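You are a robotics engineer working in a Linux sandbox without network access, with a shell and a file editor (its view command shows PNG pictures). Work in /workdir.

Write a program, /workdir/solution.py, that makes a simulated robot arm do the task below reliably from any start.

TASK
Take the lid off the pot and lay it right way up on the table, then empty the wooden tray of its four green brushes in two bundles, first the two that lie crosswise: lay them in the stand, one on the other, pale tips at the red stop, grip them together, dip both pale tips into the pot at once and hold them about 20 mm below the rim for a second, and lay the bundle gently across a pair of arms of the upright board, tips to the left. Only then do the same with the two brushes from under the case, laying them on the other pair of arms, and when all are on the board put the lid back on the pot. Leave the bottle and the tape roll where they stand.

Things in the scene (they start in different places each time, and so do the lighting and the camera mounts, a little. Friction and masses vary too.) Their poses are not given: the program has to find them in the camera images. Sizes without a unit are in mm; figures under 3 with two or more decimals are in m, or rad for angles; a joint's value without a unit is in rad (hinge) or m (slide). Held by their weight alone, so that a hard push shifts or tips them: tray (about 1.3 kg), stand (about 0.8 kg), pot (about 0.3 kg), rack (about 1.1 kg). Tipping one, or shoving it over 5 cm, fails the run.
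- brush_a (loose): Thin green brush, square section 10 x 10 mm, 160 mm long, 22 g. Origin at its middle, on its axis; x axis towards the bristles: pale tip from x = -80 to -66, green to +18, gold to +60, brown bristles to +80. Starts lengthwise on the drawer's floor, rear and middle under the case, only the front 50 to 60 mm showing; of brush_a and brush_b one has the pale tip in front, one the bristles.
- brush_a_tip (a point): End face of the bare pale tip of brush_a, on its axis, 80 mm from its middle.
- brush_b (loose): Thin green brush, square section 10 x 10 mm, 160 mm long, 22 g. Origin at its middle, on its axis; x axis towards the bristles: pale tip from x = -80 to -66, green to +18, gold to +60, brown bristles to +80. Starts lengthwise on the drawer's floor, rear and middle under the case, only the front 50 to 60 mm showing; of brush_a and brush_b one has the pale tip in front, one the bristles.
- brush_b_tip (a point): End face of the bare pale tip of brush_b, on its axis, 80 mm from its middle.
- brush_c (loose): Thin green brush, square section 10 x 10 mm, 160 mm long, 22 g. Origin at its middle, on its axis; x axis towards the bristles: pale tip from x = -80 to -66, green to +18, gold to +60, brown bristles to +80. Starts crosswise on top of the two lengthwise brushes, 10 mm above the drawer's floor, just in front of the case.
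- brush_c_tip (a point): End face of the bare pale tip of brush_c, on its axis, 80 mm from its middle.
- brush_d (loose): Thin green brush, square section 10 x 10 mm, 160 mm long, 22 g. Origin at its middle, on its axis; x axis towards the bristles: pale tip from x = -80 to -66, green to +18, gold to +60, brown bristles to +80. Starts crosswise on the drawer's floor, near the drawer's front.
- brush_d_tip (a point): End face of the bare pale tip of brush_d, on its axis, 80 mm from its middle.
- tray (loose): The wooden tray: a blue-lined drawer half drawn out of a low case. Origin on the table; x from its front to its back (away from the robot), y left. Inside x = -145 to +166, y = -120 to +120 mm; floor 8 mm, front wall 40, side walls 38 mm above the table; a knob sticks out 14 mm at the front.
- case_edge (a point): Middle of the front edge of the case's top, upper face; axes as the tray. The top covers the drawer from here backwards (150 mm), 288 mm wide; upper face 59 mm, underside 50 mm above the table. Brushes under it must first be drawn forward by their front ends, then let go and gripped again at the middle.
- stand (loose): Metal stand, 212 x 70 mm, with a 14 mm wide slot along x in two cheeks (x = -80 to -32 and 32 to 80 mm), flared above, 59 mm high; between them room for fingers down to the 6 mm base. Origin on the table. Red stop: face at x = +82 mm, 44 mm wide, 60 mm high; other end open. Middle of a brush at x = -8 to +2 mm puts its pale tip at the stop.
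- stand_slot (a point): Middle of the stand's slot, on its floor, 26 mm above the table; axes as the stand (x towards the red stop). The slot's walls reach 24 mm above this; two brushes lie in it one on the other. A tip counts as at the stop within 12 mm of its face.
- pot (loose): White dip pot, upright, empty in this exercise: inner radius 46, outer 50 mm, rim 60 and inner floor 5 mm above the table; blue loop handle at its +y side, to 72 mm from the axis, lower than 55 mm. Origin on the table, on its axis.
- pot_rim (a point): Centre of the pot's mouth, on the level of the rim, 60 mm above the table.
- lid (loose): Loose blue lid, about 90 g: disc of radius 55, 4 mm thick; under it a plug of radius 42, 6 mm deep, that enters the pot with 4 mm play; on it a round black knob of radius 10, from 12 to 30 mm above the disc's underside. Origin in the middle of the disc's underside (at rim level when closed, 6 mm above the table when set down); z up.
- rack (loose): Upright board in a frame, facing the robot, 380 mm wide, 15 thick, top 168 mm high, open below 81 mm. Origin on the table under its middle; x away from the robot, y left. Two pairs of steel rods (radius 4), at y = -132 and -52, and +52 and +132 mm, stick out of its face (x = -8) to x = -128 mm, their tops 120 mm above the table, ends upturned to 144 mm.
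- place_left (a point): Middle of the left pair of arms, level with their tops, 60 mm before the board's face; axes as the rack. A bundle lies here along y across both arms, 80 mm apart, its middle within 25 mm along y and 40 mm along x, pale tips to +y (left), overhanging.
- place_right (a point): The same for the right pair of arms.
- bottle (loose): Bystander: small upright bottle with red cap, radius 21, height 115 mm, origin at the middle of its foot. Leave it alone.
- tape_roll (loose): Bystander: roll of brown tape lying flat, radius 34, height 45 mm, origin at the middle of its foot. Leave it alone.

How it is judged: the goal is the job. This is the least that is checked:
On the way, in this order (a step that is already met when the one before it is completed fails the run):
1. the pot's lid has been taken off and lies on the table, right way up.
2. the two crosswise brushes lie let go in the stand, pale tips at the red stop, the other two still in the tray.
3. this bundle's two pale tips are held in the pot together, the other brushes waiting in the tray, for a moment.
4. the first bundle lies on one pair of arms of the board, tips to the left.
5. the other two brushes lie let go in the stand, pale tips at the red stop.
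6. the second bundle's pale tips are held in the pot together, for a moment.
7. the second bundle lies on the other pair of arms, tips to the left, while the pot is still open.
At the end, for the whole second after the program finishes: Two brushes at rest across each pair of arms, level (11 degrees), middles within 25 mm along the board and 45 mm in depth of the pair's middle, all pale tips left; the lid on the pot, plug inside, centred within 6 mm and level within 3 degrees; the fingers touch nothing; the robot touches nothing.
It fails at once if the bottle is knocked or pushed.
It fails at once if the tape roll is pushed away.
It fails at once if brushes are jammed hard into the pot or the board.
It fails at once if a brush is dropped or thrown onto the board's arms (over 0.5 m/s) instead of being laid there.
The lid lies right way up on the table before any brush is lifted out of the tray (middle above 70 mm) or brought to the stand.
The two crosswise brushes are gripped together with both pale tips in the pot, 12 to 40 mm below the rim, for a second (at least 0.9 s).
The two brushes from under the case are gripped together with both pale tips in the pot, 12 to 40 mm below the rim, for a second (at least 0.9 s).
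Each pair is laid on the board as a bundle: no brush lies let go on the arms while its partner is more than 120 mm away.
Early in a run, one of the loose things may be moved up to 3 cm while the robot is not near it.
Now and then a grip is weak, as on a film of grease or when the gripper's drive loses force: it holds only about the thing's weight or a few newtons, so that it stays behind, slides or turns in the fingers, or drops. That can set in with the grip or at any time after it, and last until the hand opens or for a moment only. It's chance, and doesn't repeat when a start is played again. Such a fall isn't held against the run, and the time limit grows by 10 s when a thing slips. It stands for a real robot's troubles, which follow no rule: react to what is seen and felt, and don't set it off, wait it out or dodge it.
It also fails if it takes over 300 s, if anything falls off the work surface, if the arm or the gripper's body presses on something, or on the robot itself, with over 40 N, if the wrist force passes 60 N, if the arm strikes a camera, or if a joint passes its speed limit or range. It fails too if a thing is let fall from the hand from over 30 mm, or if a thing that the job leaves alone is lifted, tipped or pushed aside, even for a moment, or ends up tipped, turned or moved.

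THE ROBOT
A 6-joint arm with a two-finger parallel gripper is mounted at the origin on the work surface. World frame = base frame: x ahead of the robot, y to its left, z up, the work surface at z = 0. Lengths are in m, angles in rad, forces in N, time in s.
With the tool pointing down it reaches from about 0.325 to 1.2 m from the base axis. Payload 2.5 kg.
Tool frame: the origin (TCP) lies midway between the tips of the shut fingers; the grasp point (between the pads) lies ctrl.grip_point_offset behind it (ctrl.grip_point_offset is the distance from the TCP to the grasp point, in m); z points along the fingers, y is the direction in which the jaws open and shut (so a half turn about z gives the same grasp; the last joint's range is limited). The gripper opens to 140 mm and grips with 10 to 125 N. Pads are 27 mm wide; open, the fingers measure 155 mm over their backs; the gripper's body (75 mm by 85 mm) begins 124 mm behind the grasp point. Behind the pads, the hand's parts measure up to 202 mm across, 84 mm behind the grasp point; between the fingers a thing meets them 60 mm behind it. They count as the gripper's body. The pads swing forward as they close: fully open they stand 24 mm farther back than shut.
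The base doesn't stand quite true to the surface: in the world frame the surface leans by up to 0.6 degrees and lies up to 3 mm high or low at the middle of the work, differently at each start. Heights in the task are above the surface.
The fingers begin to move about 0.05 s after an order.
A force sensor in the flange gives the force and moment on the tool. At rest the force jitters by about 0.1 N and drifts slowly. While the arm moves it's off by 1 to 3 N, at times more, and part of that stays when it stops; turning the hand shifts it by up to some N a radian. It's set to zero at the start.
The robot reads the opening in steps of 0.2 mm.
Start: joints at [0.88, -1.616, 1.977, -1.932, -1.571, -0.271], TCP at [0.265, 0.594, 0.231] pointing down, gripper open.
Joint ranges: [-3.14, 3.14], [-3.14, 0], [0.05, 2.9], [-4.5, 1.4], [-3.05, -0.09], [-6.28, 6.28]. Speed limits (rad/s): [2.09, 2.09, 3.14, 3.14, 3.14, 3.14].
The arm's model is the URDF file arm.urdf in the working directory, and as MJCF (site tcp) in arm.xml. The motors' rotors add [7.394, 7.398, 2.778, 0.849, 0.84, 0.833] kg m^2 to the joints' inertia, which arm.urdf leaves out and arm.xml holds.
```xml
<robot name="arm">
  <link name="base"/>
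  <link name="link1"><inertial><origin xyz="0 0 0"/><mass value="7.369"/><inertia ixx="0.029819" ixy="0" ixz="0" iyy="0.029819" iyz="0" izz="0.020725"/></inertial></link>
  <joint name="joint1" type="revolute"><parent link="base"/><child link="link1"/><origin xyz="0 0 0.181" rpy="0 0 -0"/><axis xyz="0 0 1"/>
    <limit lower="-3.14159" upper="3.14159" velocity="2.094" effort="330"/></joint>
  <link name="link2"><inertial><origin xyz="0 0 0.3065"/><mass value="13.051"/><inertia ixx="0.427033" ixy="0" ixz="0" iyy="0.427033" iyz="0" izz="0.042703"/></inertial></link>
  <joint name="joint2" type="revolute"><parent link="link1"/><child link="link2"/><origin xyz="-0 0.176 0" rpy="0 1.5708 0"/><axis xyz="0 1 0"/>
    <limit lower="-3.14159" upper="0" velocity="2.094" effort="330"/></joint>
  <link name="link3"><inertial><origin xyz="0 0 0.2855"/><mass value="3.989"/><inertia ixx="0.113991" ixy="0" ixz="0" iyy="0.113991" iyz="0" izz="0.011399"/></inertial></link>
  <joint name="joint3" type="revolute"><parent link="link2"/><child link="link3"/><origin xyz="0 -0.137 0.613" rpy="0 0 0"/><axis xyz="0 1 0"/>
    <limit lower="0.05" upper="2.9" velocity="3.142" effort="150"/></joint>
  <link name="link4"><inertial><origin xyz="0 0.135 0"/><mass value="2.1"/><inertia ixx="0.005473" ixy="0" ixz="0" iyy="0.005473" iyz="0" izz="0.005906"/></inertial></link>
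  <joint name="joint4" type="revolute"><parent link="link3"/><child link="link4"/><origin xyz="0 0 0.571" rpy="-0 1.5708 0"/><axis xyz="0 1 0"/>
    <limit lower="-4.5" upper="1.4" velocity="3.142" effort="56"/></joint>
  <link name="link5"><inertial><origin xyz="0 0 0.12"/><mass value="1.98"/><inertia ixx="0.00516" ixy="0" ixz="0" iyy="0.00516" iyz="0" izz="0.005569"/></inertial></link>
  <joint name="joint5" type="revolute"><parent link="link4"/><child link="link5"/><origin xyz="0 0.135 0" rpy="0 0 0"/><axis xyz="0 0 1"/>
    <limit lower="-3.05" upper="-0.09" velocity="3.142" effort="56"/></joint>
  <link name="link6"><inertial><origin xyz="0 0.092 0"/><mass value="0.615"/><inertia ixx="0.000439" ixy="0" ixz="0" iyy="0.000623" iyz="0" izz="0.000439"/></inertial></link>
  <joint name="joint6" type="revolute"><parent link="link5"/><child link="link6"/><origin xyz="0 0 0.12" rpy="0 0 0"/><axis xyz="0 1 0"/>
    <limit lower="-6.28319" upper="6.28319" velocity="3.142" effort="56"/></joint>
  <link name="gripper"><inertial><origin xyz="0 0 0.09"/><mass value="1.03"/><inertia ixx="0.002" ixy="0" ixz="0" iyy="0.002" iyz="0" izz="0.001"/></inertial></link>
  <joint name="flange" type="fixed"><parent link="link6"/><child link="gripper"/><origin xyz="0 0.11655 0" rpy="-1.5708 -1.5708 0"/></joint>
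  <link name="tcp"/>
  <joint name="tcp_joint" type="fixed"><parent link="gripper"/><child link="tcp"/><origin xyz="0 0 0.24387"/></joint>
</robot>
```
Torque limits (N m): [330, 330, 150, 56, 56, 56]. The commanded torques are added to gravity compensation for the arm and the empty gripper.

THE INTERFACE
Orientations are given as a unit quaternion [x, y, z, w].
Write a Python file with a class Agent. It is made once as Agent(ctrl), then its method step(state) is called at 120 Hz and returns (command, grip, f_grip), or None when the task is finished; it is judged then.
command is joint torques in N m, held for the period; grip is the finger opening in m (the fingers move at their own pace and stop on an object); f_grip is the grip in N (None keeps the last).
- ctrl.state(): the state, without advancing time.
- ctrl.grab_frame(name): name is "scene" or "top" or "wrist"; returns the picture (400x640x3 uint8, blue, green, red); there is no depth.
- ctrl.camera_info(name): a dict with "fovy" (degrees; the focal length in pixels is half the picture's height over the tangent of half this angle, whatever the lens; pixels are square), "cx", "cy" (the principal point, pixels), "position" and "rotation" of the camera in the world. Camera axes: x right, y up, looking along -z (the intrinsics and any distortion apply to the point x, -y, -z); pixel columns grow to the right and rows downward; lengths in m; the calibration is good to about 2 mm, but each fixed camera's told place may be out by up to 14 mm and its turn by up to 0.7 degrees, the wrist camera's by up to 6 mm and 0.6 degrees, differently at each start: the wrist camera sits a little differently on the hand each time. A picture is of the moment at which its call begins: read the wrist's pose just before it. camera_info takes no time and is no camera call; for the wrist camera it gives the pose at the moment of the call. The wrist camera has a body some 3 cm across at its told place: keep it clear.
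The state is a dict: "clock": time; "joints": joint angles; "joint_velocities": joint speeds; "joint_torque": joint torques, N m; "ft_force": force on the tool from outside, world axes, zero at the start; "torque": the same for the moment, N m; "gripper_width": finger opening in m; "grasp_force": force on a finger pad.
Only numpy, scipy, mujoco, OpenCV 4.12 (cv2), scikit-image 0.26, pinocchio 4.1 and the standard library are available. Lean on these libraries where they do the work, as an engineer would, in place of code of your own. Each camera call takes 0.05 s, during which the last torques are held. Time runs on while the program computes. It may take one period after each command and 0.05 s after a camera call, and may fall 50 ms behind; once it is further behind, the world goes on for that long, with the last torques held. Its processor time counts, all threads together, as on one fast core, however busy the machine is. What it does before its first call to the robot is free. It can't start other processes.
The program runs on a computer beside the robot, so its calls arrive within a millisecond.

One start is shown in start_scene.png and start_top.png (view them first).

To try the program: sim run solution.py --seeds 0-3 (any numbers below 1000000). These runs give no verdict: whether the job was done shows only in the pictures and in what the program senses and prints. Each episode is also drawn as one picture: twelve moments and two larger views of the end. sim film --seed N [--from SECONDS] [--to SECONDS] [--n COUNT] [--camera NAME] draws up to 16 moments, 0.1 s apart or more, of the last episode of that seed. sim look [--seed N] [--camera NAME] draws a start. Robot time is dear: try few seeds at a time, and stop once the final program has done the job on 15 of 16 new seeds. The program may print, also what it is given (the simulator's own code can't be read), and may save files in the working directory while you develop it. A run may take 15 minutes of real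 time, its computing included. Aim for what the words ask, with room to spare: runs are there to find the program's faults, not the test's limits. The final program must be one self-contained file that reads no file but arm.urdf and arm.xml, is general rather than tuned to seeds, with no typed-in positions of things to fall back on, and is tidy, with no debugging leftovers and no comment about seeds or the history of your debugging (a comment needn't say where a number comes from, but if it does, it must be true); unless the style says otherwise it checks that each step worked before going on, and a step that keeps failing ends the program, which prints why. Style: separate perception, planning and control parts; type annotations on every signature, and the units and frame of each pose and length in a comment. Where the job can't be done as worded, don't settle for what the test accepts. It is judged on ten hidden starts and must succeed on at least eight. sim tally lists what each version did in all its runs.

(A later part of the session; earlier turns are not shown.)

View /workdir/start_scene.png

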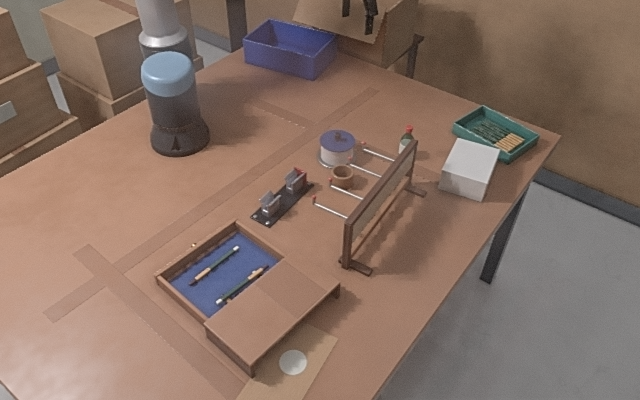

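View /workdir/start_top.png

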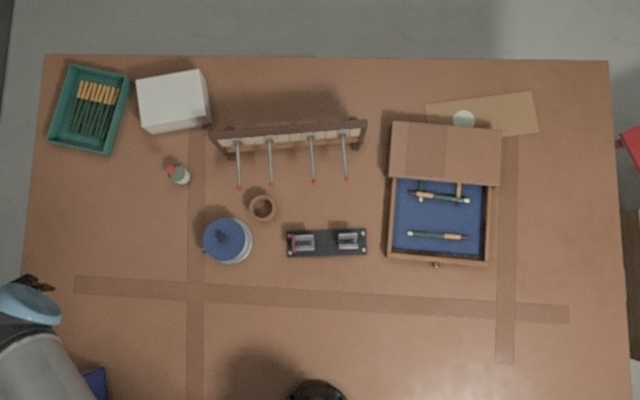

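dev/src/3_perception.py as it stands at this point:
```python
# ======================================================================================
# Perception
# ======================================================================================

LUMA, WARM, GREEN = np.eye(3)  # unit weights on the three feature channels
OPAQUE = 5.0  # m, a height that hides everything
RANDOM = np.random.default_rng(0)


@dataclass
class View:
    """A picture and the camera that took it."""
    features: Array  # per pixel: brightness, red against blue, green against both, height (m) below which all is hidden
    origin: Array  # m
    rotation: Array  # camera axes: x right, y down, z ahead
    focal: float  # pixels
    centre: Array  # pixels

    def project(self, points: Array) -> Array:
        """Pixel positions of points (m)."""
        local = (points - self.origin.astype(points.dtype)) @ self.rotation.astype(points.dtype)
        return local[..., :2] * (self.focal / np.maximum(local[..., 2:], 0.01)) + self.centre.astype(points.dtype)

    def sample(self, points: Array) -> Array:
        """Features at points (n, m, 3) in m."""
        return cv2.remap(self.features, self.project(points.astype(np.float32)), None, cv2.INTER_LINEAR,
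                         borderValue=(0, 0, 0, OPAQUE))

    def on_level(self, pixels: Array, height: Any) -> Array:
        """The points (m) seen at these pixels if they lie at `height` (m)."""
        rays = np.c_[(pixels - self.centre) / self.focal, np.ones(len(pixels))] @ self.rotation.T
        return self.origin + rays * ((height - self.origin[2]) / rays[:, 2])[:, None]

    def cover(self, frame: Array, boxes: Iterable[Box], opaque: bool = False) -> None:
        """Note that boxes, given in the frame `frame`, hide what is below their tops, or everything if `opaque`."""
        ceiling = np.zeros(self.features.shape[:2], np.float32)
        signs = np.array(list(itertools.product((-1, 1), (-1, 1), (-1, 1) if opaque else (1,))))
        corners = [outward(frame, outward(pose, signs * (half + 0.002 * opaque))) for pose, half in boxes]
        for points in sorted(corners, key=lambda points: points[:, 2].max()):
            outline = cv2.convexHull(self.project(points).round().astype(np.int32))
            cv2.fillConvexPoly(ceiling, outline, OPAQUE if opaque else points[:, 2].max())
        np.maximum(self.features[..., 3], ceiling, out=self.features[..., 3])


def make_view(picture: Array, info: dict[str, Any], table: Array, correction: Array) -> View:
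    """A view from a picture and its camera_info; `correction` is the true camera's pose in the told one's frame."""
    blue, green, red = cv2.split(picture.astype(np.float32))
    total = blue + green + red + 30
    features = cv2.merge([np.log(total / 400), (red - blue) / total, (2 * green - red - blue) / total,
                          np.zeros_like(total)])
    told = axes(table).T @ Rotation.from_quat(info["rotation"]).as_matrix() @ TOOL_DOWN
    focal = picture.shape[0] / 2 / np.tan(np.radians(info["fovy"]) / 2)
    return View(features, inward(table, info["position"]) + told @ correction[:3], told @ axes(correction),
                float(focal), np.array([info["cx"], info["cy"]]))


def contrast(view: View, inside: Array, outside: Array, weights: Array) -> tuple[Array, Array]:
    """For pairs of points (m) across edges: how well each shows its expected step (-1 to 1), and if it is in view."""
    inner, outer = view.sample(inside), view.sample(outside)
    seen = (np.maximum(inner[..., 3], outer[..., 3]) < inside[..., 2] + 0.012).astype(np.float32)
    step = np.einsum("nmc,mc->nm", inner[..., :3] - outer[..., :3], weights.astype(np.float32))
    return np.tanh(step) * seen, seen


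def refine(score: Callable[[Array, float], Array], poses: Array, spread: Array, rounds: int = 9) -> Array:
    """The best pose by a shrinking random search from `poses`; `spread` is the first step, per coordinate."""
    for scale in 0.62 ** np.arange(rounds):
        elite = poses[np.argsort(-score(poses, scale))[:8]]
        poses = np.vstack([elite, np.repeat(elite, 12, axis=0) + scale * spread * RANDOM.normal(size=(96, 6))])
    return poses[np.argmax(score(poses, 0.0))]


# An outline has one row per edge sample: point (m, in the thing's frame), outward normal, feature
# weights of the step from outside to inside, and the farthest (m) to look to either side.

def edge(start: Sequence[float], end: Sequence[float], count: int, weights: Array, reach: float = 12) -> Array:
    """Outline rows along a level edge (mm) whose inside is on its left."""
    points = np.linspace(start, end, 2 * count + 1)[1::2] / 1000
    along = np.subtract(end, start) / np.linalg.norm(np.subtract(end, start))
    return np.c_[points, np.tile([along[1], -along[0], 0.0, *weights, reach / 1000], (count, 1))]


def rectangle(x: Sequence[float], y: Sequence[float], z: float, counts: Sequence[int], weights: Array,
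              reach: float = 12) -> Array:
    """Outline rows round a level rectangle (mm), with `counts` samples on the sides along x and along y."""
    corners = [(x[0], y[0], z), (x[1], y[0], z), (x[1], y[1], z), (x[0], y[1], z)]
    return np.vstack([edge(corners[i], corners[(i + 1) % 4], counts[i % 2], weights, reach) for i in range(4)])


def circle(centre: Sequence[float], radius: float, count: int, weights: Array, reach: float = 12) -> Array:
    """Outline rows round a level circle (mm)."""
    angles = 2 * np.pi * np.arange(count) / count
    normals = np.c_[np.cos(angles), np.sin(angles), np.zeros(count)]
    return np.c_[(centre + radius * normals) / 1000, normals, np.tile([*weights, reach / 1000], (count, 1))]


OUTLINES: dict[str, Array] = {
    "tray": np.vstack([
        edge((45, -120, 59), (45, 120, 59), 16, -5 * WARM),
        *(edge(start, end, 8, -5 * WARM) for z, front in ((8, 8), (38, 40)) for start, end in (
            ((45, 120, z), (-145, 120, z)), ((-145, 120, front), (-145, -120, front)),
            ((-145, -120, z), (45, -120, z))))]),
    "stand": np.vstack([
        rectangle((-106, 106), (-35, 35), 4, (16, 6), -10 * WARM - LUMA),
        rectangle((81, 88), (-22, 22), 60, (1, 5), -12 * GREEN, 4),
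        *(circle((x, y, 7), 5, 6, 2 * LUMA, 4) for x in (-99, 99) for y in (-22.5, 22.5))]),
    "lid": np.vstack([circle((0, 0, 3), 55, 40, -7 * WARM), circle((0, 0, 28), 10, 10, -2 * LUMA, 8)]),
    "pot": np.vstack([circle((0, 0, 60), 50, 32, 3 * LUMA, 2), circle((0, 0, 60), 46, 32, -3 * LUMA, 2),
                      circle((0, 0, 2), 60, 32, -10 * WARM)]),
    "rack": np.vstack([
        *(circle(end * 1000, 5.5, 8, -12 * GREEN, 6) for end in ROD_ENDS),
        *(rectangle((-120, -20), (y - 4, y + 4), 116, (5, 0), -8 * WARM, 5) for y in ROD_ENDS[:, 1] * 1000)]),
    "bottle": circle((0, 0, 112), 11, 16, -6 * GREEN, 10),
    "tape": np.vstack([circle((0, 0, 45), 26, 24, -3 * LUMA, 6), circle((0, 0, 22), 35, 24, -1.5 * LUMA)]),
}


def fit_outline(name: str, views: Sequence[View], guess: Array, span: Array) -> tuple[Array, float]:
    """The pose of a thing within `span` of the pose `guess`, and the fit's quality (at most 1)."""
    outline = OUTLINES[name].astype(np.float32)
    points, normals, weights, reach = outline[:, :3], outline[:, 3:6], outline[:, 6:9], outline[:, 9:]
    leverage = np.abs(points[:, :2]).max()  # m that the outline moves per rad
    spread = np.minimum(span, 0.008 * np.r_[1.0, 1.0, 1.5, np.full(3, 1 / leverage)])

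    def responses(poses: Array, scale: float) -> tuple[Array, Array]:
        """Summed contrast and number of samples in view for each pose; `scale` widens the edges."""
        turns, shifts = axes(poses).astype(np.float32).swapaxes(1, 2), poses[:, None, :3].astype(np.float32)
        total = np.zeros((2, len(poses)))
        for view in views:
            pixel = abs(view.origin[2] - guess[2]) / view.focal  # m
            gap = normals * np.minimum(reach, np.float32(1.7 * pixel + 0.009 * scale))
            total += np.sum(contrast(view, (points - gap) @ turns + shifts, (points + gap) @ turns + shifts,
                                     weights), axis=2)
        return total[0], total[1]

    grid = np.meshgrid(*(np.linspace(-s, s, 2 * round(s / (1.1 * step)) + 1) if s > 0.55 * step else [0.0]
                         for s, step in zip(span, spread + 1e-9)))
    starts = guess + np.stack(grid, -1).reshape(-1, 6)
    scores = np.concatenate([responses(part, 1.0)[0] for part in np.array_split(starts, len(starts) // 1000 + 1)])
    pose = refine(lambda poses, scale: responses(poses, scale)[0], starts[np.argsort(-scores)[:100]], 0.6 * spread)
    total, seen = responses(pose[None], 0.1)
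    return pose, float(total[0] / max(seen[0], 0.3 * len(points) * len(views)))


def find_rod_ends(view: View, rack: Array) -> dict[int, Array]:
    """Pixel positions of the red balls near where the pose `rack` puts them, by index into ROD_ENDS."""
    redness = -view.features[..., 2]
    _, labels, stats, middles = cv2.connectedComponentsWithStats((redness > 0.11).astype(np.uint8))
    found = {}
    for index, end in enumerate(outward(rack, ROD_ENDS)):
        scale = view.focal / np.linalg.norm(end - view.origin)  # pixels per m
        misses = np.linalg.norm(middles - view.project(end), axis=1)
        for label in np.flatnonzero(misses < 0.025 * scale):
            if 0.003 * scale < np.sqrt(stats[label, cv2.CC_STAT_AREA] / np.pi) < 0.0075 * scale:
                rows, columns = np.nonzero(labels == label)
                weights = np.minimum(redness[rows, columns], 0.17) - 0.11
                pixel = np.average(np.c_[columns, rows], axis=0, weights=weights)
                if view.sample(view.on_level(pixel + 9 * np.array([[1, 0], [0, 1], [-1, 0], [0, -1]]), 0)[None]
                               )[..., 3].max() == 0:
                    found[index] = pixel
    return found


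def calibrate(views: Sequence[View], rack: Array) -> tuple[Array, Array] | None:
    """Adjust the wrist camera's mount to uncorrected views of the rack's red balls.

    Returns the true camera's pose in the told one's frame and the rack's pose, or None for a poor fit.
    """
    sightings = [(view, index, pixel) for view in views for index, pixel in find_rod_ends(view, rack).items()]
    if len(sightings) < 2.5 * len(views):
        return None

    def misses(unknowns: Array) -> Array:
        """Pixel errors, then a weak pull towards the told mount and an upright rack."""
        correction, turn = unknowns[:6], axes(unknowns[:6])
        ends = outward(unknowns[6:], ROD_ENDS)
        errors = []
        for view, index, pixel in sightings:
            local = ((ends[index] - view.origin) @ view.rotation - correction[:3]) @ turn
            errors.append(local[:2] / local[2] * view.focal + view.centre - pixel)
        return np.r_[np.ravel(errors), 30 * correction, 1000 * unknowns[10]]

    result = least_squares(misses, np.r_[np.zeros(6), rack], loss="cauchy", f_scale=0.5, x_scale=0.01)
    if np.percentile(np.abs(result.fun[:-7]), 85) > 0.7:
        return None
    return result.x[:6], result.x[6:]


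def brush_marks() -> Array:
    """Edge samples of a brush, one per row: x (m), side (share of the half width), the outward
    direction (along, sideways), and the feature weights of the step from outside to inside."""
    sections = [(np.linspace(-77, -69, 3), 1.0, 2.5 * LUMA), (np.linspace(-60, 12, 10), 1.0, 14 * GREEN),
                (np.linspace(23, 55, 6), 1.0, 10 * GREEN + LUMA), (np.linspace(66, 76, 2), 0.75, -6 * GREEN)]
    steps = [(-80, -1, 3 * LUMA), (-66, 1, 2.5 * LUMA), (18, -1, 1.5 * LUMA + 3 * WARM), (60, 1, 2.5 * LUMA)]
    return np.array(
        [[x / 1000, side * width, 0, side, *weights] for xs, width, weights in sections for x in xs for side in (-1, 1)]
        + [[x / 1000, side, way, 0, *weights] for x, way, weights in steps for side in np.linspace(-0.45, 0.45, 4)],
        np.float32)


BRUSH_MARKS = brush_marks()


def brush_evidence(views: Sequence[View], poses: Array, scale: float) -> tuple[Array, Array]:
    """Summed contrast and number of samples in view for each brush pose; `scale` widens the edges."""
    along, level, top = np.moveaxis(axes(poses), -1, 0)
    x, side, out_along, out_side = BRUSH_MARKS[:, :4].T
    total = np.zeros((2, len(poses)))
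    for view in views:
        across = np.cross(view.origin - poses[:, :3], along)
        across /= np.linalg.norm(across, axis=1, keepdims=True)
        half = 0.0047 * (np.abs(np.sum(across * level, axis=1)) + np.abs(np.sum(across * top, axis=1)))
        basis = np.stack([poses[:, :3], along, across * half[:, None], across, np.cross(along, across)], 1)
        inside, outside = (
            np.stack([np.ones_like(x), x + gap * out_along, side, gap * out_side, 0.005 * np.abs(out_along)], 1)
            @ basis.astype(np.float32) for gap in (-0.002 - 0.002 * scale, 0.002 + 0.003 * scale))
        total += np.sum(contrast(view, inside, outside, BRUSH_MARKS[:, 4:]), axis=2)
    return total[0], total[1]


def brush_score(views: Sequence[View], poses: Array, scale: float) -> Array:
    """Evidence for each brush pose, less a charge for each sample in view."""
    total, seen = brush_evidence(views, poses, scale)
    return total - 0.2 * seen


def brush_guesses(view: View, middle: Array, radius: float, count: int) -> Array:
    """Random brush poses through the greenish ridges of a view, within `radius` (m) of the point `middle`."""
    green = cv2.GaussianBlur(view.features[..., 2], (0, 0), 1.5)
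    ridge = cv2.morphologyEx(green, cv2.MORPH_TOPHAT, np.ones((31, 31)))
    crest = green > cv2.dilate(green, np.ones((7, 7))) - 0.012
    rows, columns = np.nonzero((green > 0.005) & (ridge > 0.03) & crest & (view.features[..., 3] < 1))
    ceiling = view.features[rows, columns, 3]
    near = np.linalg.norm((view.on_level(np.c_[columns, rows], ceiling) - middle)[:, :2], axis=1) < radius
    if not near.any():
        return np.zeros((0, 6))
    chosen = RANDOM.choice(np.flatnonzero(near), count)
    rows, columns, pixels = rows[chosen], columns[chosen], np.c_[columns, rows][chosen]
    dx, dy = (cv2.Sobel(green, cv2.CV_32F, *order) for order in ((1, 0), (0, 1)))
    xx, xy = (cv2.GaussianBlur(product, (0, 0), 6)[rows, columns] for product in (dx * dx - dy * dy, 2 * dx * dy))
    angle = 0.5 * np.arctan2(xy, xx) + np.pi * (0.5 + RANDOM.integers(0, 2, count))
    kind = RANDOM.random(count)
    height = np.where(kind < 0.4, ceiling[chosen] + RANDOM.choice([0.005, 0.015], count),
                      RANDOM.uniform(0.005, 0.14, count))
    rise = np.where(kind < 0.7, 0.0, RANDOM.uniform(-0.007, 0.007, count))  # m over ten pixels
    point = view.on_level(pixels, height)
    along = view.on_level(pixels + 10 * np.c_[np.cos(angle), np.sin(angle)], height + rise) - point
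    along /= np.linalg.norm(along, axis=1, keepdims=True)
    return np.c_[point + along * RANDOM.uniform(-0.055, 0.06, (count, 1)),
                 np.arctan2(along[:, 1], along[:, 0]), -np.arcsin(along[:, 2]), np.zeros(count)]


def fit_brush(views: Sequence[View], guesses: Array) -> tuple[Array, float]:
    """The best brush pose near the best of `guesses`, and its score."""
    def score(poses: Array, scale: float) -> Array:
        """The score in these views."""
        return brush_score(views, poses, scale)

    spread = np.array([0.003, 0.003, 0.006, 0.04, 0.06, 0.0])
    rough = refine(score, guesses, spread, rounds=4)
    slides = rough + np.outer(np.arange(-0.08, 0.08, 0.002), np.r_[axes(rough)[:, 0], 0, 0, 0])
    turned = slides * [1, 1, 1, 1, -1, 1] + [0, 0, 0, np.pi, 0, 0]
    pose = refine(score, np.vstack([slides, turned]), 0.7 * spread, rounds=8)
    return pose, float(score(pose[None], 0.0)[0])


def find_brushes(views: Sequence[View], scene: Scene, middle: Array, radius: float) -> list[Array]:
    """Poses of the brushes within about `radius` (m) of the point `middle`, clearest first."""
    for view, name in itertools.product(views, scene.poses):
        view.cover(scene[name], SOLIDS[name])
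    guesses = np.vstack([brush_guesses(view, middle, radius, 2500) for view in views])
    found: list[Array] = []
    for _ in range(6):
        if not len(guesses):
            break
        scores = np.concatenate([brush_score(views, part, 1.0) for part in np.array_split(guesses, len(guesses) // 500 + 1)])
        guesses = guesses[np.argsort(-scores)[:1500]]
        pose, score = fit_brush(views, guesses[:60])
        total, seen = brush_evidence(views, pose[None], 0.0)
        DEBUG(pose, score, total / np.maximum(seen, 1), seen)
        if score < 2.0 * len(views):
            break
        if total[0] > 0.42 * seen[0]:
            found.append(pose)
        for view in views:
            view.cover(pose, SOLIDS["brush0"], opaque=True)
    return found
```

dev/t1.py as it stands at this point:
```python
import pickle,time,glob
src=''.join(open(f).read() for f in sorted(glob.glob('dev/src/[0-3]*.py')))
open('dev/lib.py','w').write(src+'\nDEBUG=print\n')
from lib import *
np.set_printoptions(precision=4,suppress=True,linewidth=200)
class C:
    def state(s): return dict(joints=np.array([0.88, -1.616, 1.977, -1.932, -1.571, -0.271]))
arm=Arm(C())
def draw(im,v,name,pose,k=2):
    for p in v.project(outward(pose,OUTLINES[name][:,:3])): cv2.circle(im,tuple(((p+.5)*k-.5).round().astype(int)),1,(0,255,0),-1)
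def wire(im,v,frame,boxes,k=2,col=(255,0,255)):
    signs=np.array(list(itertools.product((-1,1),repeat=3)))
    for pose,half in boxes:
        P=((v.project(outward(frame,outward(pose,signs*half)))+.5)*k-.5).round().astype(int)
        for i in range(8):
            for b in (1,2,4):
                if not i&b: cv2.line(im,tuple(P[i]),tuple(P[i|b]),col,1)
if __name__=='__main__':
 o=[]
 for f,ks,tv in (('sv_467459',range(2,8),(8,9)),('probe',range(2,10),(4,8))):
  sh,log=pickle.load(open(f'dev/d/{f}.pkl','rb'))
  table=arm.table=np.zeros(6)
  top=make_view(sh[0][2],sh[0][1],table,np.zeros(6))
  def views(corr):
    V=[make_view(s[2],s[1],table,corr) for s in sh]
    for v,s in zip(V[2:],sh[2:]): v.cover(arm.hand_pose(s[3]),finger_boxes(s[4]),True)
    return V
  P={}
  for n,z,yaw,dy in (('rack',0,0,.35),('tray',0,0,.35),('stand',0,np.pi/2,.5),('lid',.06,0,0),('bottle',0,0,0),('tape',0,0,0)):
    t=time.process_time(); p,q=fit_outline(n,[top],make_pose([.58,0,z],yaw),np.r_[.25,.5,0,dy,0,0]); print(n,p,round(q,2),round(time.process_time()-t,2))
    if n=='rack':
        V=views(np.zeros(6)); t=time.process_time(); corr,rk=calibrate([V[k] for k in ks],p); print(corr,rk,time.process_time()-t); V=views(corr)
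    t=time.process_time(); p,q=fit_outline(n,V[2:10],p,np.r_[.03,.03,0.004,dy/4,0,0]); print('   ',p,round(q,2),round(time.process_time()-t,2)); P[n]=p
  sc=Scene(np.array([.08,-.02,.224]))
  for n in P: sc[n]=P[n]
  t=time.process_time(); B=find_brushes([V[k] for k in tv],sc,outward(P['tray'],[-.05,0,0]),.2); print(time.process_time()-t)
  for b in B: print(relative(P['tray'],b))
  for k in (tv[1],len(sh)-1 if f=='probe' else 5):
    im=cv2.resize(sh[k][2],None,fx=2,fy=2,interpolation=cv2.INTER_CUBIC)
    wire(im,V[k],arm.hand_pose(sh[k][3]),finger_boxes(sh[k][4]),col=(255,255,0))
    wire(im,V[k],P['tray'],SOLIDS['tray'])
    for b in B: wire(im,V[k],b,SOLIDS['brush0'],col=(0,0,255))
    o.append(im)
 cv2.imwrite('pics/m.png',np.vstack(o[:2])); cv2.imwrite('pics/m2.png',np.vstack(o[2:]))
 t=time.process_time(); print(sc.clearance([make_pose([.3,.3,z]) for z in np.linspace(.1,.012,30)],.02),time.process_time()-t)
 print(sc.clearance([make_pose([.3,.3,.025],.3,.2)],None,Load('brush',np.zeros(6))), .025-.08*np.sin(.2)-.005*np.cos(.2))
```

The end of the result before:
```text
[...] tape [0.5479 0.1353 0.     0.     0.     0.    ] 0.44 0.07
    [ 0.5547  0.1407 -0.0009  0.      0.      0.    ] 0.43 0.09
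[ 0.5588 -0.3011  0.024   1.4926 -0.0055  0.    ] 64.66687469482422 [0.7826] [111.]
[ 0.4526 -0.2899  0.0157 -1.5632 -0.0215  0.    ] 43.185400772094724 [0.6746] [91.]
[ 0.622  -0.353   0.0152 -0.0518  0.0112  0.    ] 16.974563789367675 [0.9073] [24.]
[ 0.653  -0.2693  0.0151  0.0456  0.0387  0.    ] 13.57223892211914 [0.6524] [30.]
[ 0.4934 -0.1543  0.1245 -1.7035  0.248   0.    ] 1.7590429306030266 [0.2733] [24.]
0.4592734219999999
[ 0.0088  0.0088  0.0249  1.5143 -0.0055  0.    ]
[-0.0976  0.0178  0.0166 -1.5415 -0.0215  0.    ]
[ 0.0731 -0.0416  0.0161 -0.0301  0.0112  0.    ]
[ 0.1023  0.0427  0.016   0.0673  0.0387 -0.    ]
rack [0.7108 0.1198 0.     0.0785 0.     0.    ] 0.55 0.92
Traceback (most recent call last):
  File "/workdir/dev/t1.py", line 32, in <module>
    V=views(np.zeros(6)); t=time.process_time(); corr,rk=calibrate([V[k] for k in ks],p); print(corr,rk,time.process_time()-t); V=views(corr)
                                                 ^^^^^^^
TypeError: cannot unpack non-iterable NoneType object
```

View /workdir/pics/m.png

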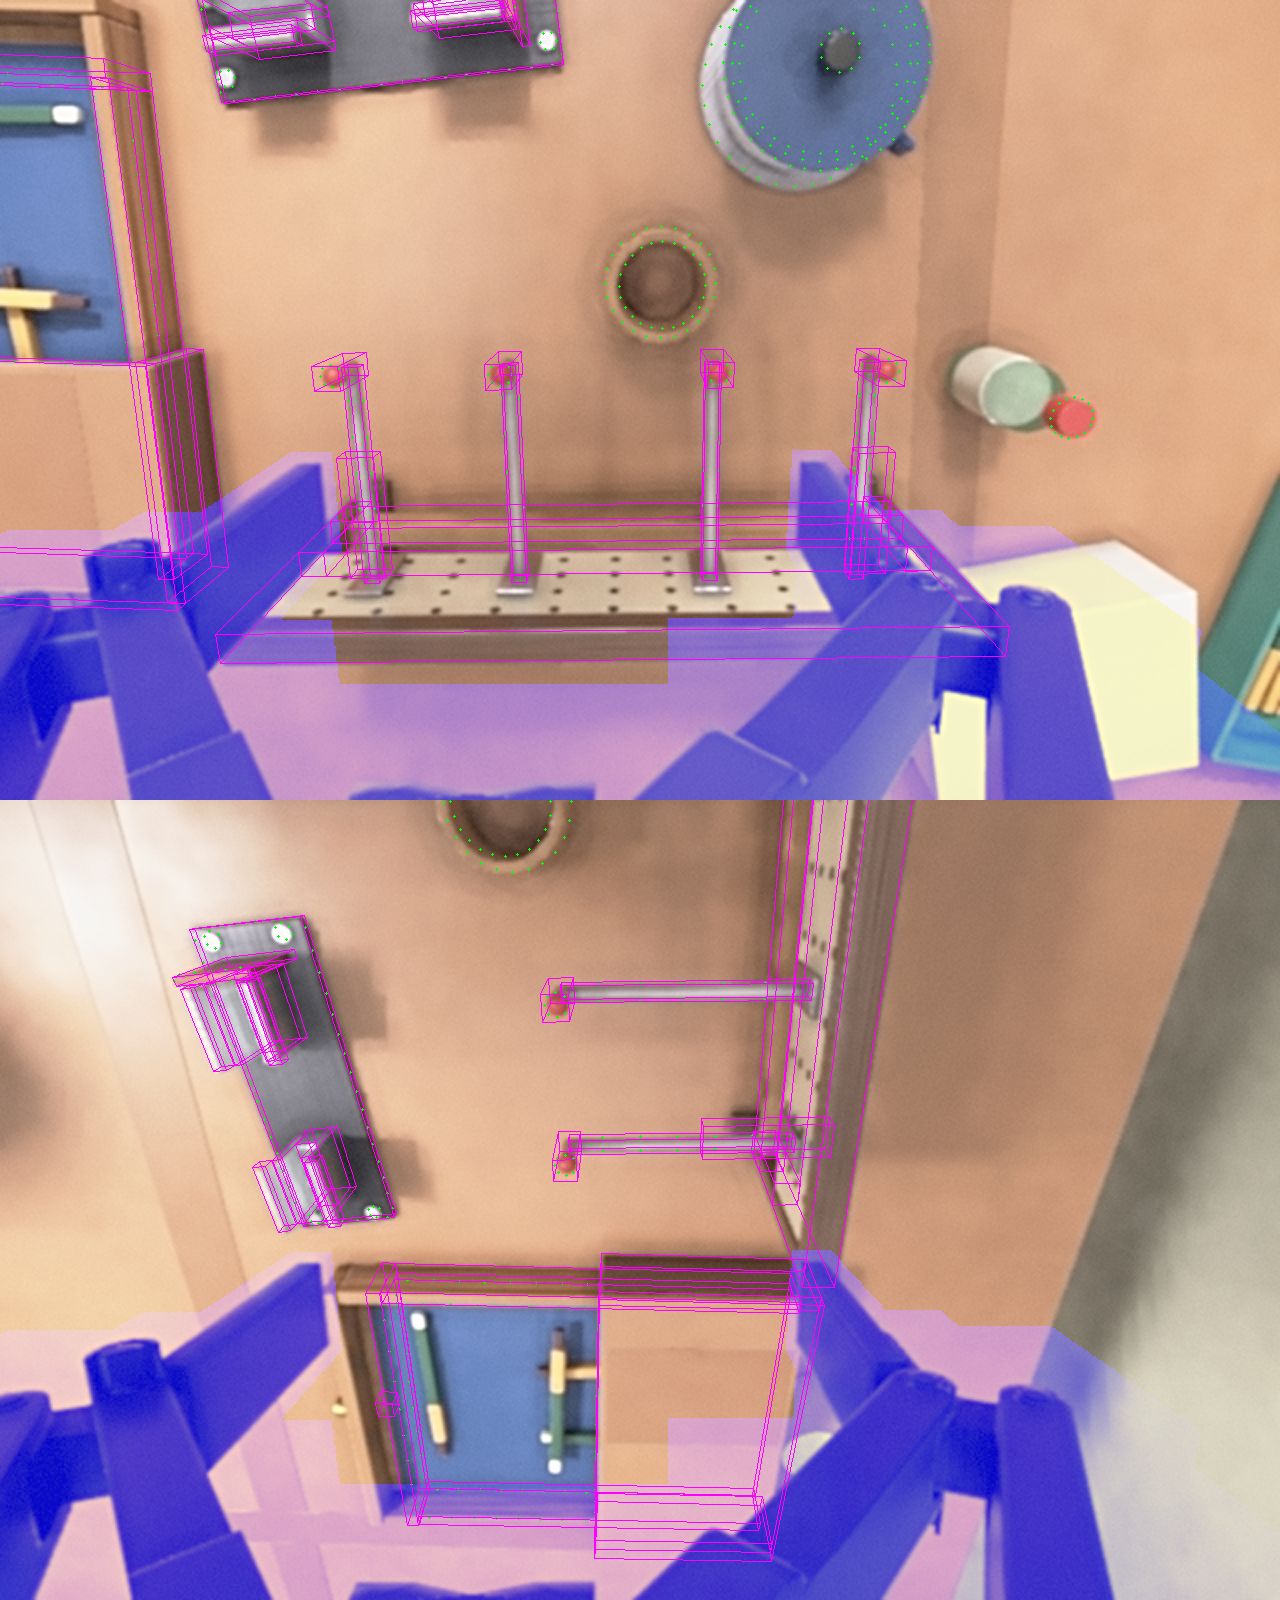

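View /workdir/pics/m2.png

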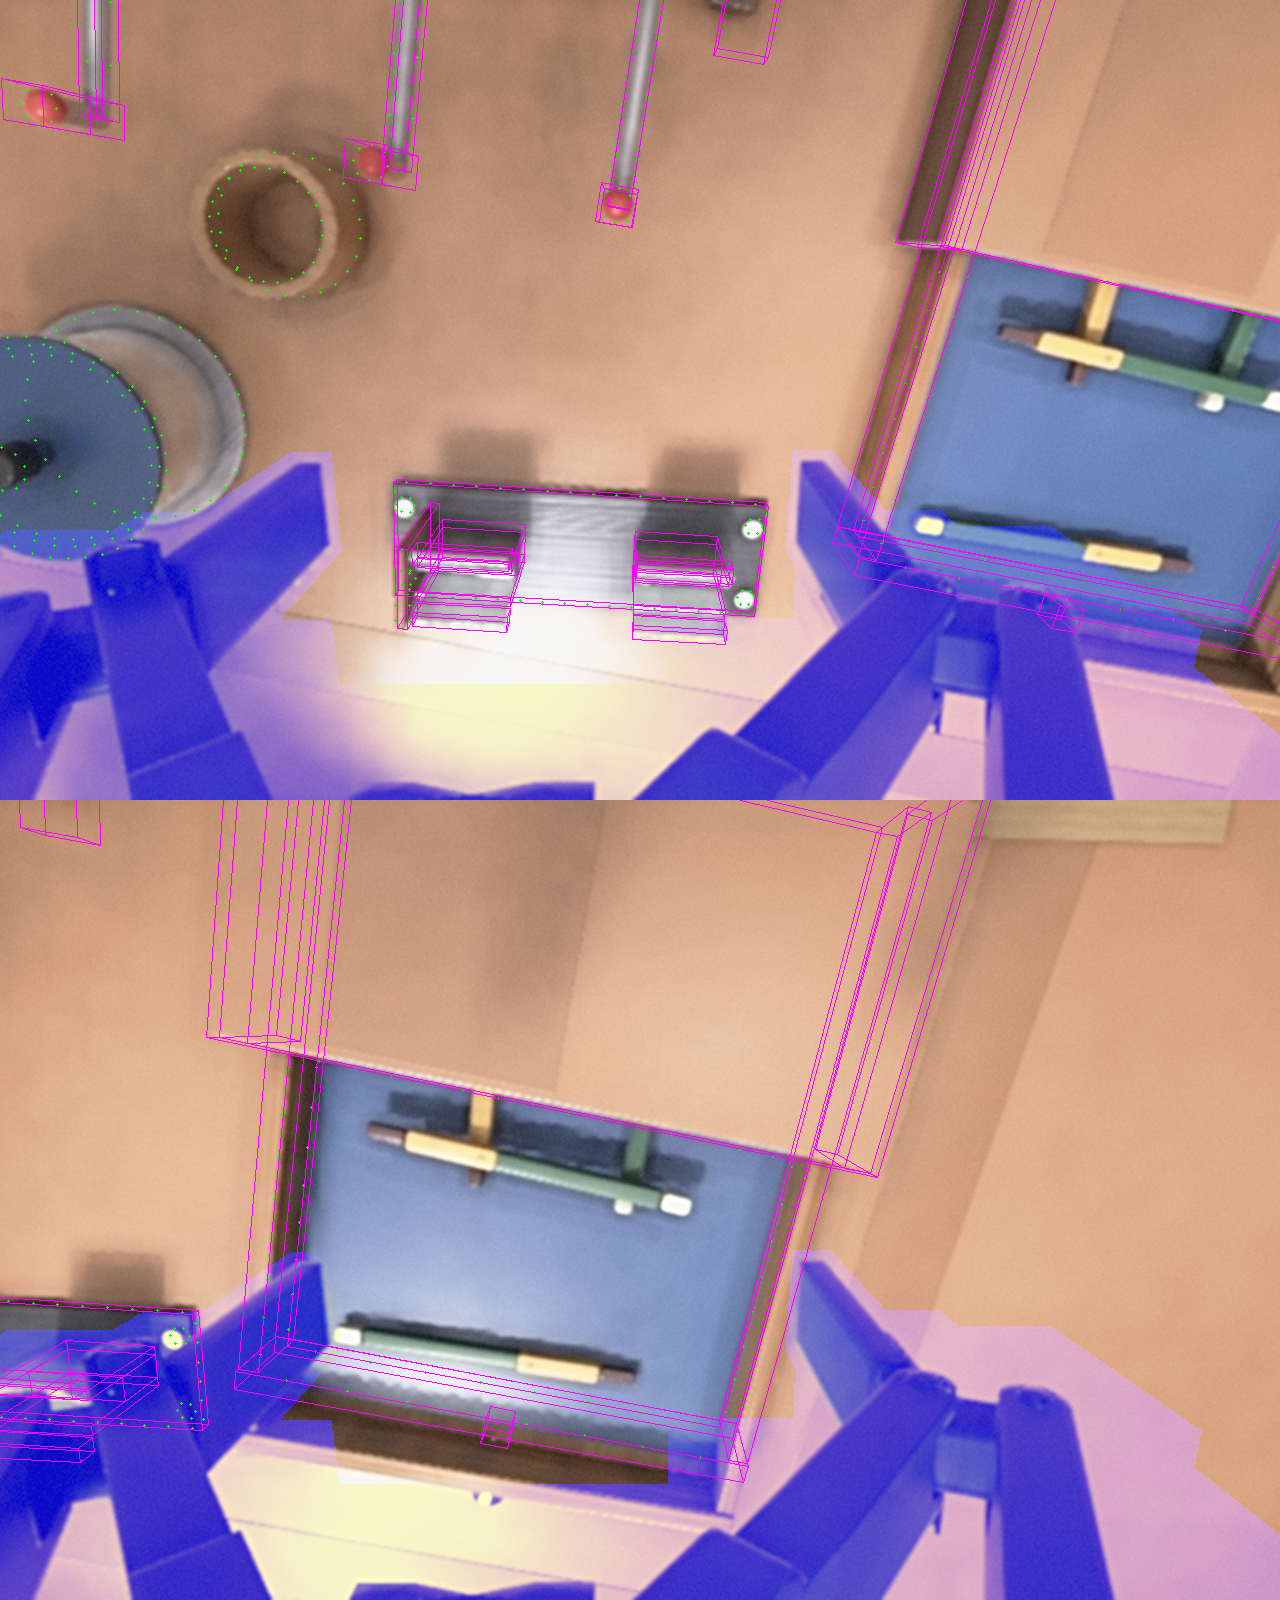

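```bash
cd /workdir; sed -i 's/^    if len(sightings) < 2.5 \* len(views):/    DEBUG(len(sightings))\n&/; s/^    if np.percentile(np.abs(result.fun/    DEBUG(result.fun.round(1))\n&/' dev/src/3_perception.py; sed -i "s/range(2,10),(4,8)/(2,3,5,6,7,9),(4,8)/" dev/t1.py; OPENBLAS_NUM_THREADS=1 python3 dev/t1.py | tail -38
```

```text
rack [0.7124 0.1108 0.     0.0145 0.     0.    ] 0.53 0.72
21
[ 0.2 -0.2 -0.1  0.1 -0.   0.2 -0.1 -0.1 -0.2 -0.  -0.1  0.   0.1 -0.  -0.   0.   0.1 -0.  -0.1  0.   0.2 -0.   0.   0.1 -0.   0.1 -0.  -0.   0.   0.2 -0.  -0.  -0.  -0.1 -0.  -0.  -0.  -0.  -0.1
 -0.3  0.1  0.2 -0.1  0.   0.1  0.1  0.1  0.1 -0. ]
[-0.0023  0.0004  0.005   0.0033  0.0045  0.0036] [ 0.7156  0.1123 -0.0002  0.0085 -0.      0.0029] 0.07452505000000009
    [0.7154 0.1121 0.0023 0.0101 0.     0.    ] 0.85 0.11
tray [ 0.5513 -0.3105  0.     -0.024   0.      0.    ] 0.5 0.73
    [ 0.5498 -0.3098 -0.0009 -0.0217  0.      0.    ] 0.4 0.11
stand [ 0.4134 -0.0219  0.      1.6778  0.      0.    ] 0.7 0.98
    [ 0.3995 -0.0281  0.003   1.6765  0.      0.    ] 0.52 0.13
lid [0.4332 0.2231 0.06   0.     0.     0.    ] 0.63 0.05
    [0.434  0.2268 0.059  0.     0.     0.    ] 0.56 0.06
bottle [0.6134 0.3513 0.     0.     0.     0.    ] 0.71 0.02
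    [0.6177 0.3528 0.0023 0.     0.     0.    ] 0.74 0.04
tape [0.5479 0.1353 0.     0.     0.     0.    ] 0.44 0.05
    [ 0.5547  0.1407 -0.0009  0.      0.      0.    ] 0.43 0.05
[ 0.5588 -0.3011  0.024   1.4926 -0.0055  0.    ] 64.66687469482422 [0.7826] [111.]
[ 0.4526 -0.2899  0.0157 -1.5632 -0.0215  0.    ] 43.185400772094724 [0.6746] [91.]
[ 0.622  -0.353   0.0152 -0.0518  0.0112  0.    ] 16.974563789367675 [0.9073] [24.]
[ 0.653  -0.2693  0.0151  0.0456  0.0387  0.    ] 13.57223892211914 [0.6524] [30.]
[ 0.4934 -0.1543  0.1245 -1.7035  0.248   0.    ] 1.7590429306030266 [0.2733] [24.]
0.31050521200000025
[ 0.0088  0.0088  0.0249  1.5143 -0.0055  0.    ]
[-0.0976  0.0178  0.0166 -1.5415 -0.0215  0.    ]
[ 0.0731 -0.0416  0.0161 -0.0301  0.0112  0.    ]
[ 0.1023  0.0427  0.016   0.0673  0.0387 -0.    ]
rack [0.7108 0.1198 0.     0.0785 0.     0.    ] 0.55 0.71
11
Traceback (most recent call last):
  File "/workdir/dev/t1.py", line 32, in <module>
    V=views(np.zeros(6)); t=time.process_time(); corr,rk=calibrate([V[k] for k in ks],p); print(corr,rk,time.process_time()-t); V=views(corr)
                                                 ^^^^^^^
TypeError: cannot unpack non-iterable NoneType object
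```

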